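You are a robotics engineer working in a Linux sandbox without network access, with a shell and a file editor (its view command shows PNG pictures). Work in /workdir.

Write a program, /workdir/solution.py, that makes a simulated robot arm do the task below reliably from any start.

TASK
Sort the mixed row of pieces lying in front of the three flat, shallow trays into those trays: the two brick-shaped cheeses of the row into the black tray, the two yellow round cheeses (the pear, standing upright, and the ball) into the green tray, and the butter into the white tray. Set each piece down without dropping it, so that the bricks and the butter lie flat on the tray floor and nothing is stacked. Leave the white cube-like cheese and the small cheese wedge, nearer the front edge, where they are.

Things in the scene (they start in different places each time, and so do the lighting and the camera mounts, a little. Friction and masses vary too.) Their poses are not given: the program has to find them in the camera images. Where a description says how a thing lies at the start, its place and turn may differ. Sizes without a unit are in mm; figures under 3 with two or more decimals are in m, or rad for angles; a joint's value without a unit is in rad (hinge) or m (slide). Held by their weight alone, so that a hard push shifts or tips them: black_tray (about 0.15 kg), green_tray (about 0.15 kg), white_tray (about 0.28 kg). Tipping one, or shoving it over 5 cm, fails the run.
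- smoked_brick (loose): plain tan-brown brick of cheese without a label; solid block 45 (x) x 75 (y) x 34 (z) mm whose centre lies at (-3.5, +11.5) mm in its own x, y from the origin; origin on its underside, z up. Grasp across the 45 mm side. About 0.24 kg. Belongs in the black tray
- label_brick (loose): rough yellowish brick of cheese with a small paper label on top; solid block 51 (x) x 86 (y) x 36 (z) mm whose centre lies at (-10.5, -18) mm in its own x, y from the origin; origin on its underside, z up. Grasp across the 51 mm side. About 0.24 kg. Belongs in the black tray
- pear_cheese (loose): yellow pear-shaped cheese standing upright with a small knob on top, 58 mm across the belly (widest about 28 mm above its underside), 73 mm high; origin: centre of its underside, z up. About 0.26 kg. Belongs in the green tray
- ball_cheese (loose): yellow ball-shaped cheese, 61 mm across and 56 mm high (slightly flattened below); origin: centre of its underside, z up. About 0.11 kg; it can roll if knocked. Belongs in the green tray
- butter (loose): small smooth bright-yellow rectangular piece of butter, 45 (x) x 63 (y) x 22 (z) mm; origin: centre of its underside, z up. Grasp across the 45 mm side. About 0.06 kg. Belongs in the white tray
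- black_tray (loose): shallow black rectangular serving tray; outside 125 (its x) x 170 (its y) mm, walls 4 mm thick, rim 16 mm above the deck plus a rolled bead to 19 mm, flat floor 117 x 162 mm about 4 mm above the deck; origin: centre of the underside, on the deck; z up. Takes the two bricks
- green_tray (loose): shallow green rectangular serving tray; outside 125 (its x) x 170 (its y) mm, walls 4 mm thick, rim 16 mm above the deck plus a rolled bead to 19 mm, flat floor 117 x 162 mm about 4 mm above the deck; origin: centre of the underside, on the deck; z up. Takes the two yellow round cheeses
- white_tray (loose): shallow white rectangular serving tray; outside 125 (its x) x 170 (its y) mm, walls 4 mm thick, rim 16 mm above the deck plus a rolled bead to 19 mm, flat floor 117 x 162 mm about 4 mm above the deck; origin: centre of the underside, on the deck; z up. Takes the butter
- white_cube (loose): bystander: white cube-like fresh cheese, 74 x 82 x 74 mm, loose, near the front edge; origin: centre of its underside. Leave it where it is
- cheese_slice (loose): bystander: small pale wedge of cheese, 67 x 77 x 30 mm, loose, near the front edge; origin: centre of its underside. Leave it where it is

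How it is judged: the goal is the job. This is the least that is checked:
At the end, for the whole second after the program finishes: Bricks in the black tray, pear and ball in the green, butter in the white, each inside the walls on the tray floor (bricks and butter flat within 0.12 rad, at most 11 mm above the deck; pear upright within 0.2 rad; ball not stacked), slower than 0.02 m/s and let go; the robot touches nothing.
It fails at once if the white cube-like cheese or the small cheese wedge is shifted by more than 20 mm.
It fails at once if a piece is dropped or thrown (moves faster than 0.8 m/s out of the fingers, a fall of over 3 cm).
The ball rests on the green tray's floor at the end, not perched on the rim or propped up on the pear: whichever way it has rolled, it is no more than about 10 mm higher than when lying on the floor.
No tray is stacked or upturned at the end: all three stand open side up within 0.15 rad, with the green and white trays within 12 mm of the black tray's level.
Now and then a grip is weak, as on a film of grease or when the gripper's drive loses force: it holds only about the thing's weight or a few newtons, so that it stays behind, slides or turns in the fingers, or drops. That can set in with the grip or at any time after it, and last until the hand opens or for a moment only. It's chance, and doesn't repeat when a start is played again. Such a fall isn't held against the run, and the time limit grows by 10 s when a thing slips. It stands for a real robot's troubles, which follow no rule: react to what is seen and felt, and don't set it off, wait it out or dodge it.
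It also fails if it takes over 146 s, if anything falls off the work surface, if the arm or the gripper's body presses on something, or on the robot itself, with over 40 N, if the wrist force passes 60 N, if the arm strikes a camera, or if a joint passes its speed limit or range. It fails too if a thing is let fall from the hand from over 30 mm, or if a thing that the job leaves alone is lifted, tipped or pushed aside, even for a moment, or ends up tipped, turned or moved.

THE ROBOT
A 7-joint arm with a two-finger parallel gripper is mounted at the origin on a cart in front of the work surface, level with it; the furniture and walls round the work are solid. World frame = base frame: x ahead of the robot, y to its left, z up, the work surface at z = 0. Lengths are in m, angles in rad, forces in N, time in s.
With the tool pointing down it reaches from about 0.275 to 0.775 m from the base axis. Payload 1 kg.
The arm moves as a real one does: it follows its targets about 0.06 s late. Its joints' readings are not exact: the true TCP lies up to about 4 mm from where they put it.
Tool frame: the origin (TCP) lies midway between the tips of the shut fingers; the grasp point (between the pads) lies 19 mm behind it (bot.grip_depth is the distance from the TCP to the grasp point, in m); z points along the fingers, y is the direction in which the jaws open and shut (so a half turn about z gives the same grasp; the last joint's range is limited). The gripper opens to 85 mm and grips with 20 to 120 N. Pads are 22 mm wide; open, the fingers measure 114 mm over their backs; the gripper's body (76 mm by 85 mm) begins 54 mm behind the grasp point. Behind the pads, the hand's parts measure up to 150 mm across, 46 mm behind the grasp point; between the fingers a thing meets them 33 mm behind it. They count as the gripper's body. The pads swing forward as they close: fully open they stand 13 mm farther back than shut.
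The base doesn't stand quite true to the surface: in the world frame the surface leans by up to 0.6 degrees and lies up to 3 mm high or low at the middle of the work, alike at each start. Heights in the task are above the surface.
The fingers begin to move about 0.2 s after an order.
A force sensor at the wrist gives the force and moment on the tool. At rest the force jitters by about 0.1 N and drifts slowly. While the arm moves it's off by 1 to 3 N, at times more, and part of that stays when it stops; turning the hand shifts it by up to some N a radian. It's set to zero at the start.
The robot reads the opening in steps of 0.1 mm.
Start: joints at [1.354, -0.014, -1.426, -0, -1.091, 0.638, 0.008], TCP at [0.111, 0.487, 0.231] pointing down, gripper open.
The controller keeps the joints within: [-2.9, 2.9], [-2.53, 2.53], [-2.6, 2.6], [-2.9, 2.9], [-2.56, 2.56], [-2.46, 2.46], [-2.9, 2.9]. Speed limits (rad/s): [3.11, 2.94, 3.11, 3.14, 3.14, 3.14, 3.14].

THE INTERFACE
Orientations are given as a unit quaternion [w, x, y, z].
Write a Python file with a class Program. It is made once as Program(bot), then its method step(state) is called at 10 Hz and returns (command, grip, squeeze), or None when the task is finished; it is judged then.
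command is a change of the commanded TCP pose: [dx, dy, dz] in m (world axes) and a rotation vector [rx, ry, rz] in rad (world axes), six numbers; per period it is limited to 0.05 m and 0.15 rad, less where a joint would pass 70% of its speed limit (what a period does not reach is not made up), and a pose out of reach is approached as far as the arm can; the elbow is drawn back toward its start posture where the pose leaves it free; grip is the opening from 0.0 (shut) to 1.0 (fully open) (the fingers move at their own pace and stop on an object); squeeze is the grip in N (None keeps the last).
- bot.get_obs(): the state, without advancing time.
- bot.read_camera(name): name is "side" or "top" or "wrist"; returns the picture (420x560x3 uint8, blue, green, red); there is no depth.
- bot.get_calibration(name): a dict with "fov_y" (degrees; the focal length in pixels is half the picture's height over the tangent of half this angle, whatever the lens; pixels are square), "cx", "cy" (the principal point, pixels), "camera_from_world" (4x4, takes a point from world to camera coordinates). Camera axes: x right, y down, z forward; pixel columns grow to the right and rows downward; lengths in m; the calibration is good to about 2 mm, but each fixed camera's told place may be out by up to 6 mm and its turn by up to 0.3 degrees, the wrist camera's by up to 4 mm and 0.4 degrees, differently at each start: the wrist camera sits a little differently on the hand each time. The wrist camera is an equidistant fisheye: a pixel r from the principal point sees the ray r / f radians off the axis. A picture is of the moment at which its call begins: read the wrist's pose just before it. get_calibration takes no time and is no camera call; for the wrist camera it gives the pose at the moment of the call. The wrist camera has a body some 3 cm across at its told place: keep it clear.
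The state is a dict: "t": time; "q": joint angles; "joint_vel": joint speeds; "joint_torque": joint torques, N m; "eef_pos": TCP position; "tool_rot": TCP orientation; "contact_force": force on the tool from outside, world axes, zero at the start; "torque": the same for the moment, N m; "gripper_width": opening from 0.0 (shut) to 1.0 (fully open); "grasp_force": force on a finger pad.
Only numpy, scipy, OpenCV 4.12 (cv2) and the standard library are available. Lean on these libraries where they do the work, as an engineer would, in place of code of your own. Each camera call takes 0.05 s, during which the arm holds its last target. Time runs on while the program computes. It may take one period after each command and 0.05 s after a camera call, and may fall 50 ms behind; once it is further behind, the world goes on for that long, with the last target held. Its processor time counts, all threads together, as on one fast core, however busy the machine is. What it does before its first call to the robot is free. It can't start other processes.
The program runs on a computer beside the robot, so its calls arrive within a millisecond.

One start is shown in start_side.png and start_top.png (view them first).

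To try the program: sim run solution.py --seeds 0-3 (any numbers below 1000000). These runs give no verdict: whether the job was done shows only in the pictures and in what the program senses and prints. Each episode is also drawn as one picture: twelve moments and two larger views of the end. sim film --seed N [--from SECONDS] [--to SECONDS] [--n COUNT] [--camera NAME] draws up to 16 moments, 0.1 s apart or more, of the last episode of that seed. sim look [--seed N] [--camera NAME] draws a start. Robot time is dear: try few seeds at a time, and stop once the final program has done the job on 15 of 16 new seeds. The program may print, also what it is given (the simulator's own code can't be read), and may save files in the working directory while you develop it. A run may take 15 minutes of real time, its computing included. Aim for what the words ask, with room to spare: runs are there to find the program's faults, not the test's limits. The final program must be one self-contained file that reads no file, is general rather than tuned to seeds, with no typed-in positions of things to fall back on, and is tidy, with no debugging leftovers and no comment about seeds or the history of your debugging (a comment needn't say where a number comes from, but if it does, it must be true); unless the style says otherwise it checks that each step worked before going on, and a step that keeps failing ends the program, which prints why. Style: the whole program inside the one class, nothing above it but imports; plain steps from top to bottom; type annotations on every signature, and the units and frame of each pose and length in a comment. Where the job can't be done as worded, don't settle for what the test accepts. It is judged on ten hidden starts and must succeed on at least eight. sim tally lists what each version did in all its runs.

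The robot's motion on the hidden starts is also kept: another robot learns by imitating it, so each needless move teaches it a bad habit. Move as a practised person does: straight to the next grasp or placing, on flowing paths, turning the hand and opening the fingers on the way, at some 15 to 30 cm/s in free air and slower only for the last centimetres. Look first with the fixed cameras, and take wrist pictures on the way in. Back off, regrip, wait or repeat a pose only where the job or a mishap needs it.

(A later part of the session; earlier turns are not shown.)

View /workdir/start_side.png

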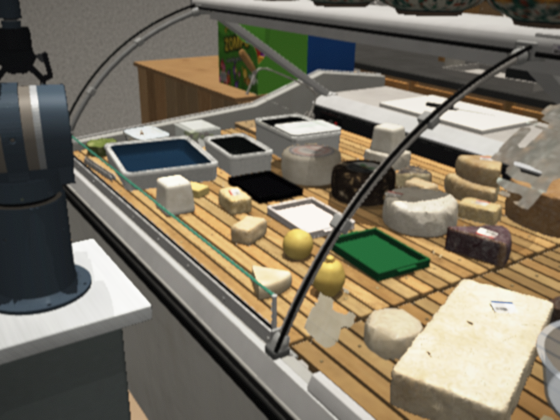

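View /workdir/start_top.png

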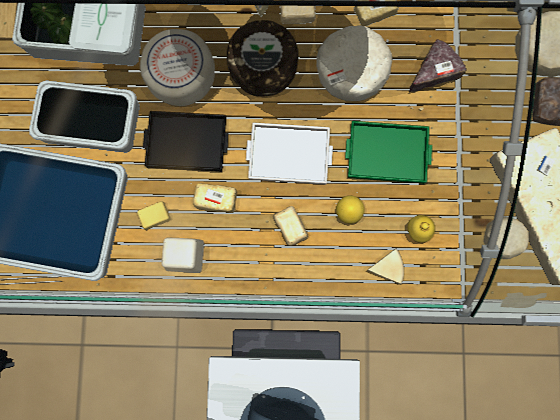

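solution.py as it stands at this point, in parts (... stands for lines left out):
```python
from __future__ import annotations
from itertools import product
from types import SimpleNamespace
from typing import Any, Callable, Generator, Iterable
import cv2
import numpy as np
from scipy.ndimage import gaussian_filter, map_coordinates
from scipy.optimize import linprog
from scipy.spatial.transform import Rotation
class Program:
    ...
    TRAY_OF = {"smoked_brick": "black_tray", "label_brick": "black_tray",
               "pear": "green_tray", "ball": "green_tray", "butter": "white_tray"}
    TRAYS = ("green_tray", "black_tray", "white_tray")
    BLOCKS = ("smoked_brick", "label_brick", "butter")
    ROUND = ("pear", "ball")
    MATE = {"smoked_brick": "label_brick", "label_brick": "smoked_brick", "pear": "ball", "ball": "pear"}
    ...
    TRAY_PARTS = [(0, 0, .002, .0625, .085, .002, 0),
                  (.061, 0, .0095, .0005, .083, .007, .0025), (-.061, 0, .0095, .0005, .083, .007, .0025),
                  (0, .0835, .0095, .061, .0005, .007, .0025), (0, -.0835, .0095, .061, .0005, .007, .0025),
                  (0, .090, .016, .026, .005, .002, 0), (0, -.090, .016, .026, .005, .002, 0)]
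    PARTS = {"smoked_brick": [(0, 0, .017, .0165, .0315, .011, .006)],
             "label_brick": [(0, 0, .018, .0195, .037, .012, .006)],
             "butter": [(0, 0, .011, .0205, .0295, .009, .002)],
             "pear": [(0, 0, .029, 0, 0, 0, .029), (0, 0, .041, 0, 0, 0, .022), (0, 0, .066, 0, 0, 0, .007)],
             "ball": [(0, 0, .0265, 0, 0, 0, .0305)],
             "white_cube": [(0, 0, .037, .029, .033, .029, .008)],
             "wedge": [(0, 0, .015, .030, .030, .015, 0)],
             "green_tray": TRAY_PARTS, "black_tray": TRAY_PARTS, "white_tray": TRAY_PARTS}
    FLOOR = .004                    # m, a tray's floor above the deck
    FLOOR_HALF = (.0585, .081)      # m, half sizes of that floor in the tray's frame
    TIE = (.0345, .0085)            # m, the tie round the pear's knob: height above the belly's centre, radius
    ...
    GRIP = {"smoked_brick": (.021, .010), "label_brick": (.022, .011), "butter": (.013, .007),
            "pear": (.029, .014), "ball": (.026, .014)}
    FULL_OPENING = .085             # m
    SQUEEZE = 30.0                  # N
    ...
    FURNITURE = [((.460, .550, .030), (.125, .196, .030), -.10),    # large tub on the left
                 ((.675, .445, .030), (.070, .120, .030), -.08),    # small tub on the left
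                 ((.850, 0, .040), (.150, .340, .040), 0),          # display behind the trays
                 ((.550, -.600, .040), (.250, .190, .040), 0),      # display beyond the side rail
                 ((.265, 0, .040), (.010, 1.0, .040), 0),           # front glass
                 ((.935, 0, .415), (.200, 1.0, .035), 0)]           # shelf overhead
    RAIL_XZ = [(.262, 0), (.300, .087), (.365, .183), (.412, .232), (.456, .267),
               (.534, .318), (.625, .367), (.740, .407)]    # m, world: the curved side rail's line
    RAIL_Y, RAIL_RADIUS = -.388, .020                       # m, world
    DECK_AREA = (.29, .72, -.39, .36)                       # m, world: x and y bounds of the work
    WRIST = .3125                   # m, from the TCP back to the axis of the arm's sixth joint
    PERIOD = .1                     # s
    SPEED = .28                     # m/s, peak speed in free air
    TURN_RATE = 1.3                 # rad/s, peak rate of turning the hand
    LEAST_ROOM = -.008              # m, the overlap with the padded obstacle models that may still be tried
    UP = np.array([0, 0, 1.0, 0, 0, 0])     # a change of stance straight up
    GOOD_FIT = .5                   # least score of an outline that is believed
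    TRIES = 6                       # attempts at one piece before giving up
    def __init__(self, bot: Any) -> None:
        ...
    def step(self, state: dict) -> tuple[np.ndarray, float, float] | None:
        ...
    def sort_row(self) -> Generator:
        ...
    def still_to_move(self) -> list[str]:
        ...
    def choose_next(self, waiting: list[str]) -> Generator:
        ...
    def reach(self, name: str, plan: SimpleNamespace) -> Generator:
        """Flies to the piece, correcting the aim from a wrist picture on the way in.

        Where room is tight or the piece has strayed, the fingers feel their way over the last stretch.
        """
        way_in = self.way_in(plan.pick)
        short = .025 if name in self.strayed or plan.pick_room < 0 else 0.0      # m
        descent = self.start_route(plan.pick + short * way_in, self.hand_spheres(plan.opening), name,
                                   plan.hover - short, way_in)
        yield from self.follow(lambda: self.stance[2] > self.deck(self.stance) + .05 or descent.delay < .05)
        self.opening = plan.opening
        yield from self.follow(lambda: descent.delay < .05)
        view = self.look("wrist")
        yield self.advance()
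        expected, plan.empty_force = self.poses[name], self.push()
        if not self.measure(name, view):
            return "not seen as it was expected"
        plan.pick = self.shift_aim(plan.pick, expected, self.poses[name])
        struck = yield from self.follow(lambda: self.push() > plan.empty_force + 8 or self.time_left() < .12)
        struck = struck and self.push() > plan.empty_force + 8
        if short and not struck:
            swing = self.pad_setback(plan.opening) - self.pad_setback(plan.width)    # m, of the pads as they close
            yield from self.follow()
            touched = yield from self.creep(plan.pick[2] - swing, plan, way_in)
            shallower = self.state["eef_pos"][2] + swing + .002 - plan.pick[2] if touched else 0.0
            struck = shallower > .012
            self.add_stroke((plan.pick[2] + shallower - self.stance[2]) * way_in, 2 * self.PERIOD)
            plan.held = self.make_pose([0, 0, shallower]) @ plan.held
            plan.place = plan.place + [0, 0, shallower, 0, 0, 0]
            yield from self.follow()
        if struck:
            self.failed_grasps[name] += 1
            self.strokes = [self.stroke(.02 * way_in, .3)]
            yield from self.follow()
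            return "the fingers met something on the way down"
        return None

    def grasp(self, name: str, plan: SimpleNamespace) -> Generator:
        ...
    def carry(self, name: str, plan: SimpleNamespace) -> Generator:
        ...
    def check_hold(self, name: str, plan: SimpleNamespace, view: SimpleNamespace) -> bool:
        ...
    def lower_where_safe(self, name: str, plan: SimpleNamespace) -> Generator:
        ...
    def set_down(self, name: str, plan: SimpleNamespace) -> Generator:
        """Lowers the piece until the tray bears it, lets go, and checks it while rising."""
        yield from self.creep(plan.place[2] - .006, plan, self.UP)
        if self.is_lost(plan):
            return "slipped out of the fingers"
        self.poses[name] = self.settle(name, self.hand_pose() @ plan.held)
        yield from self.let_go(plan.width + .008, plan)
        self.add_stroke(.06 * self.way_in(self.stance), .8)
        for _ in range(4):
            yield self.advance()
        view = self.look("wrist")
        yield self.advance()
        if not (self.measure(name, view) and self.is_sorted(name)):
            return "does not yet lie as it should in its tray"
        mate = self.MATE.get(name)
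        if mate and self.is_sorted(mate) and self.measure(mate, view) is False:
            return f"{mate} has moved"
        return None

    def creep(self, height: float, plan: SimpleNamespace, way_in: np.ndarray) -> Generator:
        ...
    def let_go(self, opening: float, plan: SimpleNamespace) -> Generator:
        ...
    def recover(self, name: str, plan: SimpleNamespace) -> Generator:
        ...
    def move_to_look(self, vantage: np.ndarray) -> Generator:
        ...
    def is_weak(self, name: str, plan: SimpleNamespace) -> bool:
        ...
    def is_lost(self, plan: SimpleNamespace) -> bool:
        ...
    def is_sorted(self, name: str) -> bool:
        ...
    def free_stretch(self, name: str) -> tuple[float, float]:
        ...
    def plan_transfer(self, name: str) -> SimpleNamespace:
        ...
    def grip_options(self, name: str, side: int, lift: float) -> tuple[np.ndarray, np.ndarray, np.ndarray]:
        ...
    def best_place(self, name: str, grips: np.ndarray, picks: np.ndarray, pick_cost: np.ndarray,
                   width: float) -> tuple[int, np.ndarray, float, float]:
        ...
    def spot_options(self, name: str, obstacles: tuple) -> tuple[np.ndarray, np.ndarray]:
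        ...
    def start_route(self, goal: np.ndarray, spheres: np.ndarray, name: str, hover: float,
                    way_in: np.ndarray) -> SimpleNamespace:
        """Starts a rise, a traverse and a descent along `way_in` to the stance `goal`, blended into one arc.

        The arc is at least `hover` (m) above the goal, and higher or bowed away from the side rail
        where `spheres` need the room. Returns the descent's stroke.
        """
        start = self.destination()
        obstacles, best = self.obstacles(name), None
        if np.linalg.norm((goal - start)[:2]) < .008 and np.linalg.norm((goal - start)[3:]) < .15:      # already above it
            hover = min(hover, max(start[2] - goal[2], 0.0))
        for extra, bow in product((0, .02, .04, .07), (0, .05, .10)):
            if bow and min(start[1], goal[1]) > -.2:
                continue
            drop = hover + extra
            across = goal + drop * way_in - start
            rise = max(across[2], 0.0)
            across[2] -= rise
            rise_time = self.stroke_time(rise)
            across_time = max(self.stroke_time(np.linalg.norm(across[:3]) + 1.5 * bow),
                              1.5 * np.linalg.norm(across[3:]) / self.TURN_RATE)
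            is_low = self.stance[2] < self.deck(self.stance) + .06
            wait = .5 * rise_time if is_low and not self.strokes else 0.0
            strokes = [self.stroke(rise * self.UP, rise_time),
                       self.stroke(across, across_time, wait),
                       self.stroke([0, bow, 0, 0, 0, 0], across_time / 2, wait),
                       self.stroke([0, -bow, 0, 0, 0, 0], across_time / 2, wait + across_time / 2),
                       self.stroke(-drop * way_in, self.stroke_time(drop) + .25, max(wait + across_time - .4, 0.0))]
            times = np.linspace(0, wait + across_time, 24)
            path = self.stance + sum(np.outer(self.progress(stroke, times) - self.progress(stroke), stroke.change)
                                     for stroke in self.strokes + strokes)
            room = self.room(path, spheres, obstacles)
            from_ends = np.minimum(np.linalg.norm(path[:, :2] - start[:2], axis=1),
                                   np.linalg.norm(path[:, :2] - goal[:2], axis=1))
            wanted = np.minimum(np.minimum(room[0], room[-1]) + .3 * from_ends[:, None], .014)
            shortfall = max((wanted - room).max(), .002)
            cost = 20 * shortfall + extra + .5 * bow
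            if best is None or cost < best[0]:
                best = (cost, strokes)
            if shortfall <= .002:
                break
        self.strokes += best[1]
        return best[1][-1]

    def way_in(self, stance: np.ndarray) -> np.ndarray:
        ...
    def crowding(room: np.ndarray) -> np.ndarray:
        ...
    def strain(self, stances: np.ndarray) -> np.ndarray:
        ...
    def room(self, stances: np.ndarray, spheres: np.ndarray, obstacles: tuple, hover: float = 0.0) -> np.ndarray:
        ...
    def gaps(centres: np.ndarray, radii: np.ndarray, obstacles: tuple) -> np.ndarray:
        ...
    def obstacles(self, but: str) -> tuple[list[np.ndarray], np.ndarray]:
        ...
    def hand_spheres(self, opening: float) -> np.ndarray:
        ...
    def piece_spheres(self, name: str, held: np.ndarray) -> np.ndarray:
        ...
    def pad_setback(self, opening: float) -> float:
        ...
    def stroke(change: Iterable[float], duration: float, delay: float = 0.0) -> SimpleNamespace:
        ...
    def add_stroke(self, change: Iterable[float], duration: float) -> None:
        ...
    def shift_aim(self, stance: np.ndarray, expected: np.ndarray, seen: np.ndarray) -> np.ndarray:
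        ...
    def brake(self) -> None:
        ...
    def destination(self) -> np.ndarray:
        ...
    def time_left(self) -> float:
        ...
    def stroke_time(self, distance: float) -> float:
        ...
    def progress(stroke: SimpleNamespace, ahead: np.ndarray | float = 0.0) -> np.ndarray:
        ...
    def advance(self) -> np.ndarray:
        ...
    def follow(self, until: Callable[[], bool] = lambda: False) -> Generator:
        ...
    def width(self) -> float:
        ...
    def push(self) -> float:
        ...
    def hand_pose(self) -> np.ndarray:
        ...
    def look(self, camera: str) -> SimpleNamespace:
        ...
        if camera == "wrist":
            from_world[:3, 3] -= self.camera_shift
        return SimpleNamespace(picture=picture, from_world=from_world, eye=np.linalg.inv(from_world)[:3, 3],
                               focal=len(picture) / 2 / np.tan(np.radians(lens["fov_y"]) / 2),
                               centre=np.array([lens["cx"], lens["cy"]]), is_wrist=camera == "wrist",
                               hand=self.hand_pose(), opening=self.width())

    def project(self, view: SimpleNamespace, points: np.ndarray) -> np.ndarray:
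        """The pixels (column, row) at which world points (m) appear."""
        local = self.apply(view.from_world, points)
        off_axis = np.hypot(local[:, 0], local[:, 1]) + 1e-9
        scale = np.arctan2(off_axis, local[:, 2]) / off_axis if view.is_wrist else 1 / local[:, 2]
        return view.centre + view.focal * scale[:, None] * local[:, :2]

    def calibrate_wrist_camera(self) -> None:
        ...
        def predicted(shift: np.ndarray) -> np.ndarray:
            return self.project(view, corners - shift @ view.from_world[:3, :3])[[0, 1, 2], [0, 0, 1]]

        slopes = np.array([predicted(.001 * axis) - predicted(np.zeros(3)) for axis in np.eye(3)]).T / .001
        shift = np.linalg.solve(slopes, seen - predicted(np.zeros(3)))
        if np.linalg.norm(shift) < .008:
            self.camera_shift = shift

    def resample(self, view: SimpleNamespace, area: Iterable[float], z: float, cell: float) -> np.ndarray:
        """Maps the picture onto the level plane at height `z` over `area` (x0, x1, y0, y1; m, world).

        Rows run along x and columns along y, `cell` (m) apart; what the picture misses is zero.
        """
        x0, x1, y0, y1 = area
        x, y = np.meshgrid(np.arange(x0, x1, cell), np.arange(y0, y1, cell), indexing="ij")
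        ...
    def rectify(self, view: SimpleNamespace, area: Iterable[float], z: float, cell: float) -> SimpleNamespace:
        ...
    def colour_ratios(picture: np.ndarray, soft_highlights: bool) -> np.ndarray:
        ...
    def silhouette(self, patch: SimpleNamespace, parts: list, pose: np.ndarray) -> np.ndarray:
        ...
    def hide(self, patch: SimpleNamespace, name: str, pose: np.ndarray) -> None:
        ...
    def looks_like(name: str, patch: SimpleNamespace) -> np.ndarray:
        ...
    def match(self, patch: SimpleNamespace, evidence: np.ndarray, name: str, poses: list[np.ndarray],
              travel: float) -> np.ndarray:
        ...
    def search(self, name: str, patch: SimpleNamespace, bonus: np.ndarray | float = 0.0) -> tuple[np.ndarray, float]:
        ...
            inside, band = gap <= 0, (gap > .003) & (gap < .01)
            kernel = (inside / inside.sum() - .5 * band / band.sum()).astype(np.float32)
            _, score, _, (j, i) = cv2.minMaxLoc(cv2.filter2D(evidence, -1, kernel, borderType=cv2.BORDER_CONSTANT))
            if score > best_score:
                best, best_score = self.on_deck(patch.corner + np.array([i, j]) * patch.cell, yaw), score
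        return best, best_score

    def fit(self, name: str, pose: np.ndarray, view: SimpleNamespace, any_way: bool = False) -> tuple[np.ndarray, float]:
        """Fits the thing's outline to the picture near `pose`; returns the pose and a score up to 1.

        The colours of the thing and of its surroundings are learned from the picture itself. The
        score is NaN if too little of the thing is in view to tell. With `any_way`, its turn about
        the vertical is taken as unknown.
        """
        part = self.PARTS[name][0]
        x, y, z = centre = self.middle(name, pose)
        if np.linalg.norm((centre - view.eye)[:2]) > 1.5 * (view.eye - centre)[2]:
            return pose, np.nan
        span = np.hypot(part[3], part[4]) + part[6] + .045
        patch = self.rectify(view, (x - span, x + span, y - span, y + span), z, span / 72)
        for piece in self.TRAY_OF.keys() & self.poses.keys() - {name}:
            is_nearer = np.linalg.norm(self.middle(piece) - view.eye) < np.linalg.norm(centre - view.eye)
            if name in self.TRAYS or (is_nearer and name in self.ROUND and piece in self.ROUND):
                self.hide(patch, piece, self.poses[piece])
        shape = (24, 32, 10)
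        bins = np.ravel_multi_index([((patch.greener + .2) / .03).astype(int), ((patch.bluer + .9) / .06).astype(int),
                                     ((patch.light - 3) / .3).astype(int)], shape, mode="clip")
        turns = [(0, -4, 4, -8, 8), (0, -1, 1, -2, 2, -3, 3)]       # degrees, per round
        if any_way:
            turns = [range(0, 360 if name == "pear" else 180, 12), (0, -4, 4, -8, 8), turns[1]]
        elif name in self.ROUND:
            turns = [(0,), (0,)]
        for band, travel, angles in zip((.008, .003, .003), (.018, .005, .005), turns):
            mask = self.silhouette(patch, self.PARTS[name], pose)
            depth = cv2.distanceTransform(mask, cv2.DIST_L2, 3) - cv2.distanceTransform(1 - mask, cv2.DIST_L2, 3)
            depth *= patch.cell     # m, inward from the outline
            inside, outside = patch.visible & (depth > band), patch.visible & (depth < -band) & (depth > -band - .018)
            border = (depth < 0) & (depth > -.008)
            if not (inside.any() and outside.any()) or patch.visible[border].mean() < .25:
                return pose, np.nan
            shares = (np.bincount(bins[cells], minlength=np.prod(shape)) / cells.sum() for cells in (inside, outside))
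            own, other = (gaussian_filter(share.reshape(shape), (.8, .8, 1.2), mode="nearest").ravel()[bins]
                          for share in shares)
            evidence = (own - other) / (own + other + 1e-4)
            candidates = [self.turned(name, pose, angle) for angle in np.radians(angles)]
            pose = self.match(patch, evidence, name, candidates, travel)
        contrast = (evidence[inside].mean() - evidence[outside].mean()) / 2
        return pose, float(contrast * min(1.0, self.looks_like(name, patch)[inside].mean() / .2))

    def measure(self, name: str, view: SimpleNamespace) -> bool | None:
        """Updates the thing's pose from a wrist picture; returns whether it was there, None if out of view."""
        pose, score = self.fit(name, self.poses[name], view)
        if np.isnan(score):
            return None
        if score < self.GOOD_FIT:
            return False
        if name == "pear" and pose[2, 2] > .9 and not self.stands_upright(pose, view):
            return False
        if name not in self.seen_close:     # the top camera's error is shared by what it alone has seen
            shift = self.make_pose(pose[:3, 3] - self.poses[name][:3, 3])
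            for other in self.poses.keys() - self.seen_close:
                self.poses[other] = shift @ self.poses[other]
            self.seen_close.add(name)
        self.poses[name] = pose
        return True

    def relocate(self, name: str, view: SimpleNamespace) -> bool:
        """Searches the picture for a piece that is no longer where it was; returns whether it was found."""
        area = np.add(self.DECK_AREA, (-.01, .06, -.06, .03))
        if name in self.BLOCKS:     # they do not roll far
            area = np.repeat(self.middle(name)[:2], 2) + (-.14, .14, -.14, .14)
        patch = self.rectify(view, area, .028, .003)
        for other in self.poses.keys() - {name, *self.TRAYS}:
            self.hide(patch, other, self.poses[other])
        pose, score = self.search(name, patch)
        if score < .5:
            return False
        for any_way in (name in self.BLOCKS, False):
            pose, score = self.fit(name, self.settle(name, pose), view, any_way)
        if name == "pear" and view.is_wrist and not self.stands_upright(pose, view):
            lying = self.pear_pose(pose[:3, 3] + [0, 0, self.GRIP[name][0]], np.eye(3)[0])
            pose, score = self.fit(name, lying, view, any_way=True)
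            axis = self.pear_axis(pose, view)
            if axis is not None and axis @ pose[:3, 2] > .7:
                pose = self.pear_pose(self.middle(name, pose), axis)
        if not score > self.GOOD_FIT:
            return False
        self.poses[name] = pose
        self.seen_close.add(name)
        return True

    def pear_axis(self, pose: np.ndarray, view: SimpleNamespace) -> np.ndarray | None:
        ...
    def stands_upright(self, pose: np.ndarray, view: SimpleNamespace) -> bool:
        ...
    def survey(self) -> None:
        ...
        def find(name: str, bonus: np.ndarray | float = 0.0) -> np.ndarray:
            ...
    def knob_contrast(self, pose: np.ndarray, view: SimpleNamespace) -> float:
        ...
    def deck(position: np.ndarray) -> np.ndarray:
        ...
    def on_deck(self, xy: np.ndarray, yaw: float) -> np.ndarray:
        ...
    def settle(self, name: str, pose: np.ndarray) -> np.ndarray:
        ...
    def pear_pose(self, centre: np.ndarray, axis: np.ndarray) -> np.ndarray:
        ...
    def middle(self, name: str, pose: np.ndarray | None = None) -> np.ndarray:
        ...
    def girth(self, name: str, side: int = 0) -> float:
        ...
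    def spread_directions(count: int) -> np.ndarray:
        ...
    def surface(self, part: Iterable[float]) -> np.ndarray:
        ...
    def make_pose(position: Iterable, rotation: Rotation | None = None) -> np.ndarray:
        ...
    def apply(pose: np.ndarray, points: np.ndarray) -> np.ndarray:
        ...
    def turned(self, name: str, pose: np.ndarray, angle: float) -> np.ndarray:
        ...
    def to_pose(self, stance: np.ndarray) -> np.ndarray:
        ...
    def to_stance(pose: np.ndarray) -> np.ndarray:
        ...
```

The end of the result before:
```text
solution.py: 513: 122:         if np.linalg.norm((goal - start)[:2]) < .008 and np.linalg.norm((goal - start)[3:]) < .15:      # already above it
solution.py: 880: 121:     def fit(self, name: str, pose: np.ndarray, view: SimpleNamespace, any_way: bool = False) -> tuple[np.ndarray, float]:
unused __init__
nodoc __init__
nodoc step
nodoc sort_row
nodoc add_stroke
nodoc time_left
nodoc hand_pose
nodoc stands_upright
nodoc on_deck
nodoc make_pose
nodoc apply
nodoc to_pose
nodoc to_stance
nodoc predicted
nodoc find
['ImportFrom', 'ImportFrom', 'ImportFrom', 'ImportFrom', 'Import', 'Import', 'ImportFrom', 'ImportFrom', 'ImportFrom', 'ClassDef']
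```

```bash
cd /workdir && export OMP_NUM_THREADS=1 && python3 - <<'E'
s=open('solution.py').read()
def rep(a,b):
    global s
    assert s.count(a)==1,a
    s=s.replace(a,b)
def doc(sig,text,ind=8):
    global s
    i=s.index('def '+sig+'('); assert s.count('def '+sig+'(')==1
    j=s.index(':\n',i)+2
    s=s[:j]+' '*ind+'"""'+text+'"""\n'+s[j:]
rep('''        if np.linalg.norm((goal - start)[:2]) < .008 and np.linalg.norm((goal - start)[3:]) < .15:      # already above it
''','''        is_above = np.linalg.norm((goal - start)[:2]) < .008 and np.linalg.norm((goal - start)[3:]) < .15
        if is_above:
''')
rep('''view: SimpleNamespace, any_way: bool = False) -> tuple[np.ndarray, float]:''','''view: SimpleNamespace,
            any_way: bool = False) -> tuple[np.ndarray, float]:''')
doc('step','Runs the script on by one period.')
doc('sort_row','Looks at the counter, then moves the pieces one by one until all are in their trays.')
doc('add_stroke','Adds a change of stance that begins now and takes `duration` (s).')
doc('time_left','The time (s) until the moves under way end.')
doc('hand_pose','The measured pose of the TCP (m, world).')
doc('stands_upright','Whether the pear at `pose` shows its knob on top.')
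doc('on_deck','The pose of a thing standing on the deck at `xy` (m, world), turned by `yaw` (rad).')
doc('make_pose','Poses from positions (m) and rotations, in the frame these are given in.')
doc('apply',"Takes points (m) from a pose's own frame to its parent frame.")
doc('to_pose','The TCP poses (m, world) of stances.')
doc('to_stance','The stances of TCP poses (m, world).')
doc('predicted','What would be seen with the camera off its told place by `shift` (m, camera frame).',12)
doc('find',"Returns the thing's pose (m, world) and takes it out of the patch.",12)
open('solution.py','w').write(s)
E
python3 dry.py 0 1 2; cp solution.py v4.py; sim run solution.py --seeds 100-103
```

```text
0 T 27.9 cpu 0.044 room 3.2 la reach rail 2.0 v 0.28 w 1.30 la 64>-4 t0>0 c6 | ba -59>-58 t0>0 c13 | sm -71>-94 t6>6 c19 | pe -120>-119 t6>6 c13 | bu -112>-124 t6>6 c11
1 T 25.8 cpu 0.039 room 4.5 la carry rail 2.0 v 0.28 w 1.30 bu 101>89 t0>0 c13 | ba 105>101 t0>0 c11 | sm 75>0 t0>0 c6 | pe 30>57 t12>12 c15 | la 61>0 t12>12 c4
(np.float64(-0.0024400483816862106), np.float64(0.005876923698552341), 2.800000000000001, 'label_brick', 'reach') [ 0.47   0.307  0.012  1.833  0.    -0.   ] 0.051000000000000004 furn0
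(np.float64(-0.0024400483816862106), np.float64(0.00583402328471628), 2.9000000000000012, 'label_brick', 'reach') [ 0.47   0.307  0.012  1.833  0.    -0.   ] 0.051000000000000004 furn0
(np.float64(-0.0024400483816862106), np.float64(0.009709511318243238), 3.0000000000000013, 'label_brick', 'carry') [ 0.47   0.307  0.016  1.833  0.    -0.   ] 0.051000000000000004 furn0
(np.float64(-0.0024400483816862106), np.float64(0.019086448262991114), 3.1000000000000014, 'label_brick', 'carry') [ 0.47   0.307  0.025  1.833  0.    -0.   ] 0.051000000000000004 furn0
(np.float64(-0.0021794408094137907), np.float64(0.029999999329447746), 3.2000000000000015, 'label_brick', 'carry') [ 0.47   0.306  0.037  1.831  0.    -0.   ] 0.051000000000000004 furn0
(np.float64(0.001028766273520887), np.float64(0.029999999329447746), 3.3000000000000016, 'label_brick', 'carry') [ 0.472  0.303  0.047  1.809  0.    -0.   ] 0.051000000000000004 furn0
2 T 27.2 cpu 0.040 room -2.4 la reach rail 2.0 v 0.28 w 1.30 la 105>4 t0>0 c6 | pe 59>58 t0>0 c13 | ba 59>58 t12>12 c14 | sm -31>4 t0>0 c4 | bu -81>-90 t0>0 c15
seed 100: ran (34.26 s, 0.31 s of it while the program computed)
  peaks (forces smoothed over 0.04 s; joint_speed as a share of its limit): {'wrist_N': 20.4, 'joint_speed': 0.46}
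  printed:
    All five pieces are in their trays after 33.0 s
seed 101: ran (34.27 s, 0.32 s of it while the program computed)
  peaks (forces smoothed over 0.04 s; joint_speed as a share of its limit): {'wrist_N': 22.47, 'joint_speed': 0.39}
  printed:
    4.3 s, butter: put down as the grip went weak
    All five pieces are in their trays after 33.0 s
seed 102: ran (36.13 s, 0.48 s of it while the program computed)
  peaks (forces smoothed over 0.04 s; joint_speed as a share of its limit): {'wrist_N': 20.61, 'joint_speed': 0.43}
  printed:
    17.9 s, smoked_brick: put down as the grip went weak
    All five pieces are in their trays after 34.8 s
seed 103: ran (33.92 s, 0.47 s of it while the program computed)
  peaks (forces smoothed over 0.04 s; joint_speed as a share of its limit): {'wrist_N': 26.17, 'joint_speed': 0.37}
  printed:
    All five pieces are in their trays after 32.6 s
seed 100 drawn, picture: /workdir/pics/film_44_100.png
seed 101 drawn, picture: /workdir/pics/film_44_101.png
seed 102 drawn, picture: /workdir/pics/film_44_102.png
seed 103 drawn, picture: /workdir/pics/film_44_103.png
4 run
```

View /workdir/pics/film_44_101.png

```bash
cd /workdir && python3 -c "
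import cv2; print(cv2.imread('pics/film_44_101.png').shape)"; sim film --help | head -20
```

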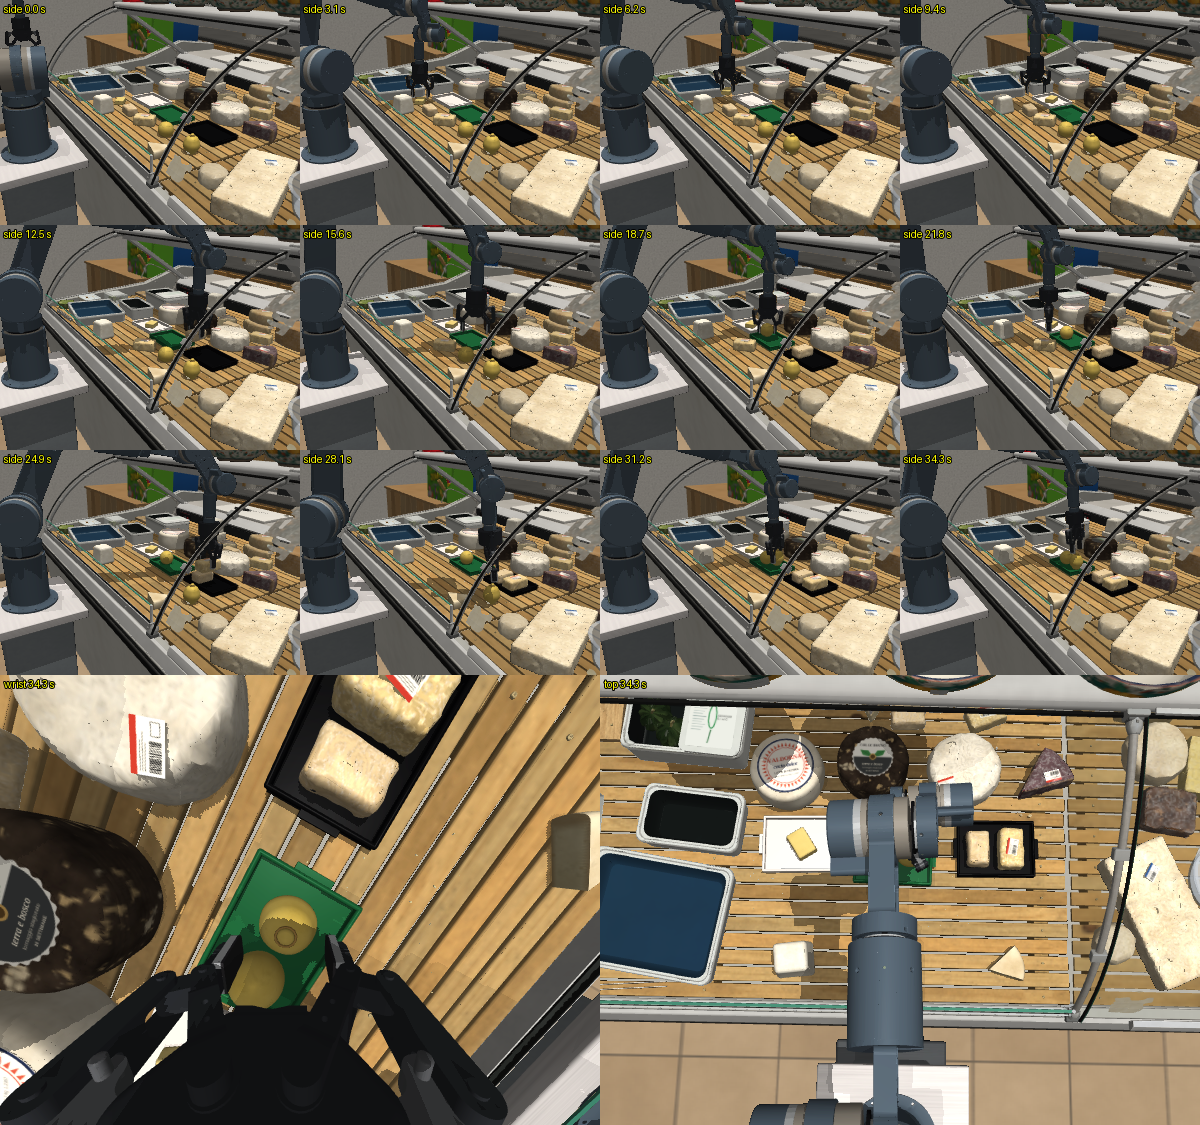

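```text
(1125, 1200, 3)
usage: sim film [-h] [--seed SEED] [--from START] [--to STOP] [--n N]
                [--camera CAMERA]

options:
  -h, --help       show this help message and exit
  --seed SEED
  --from START
  --to STOP
  --n N
  --camera CAMERA
```

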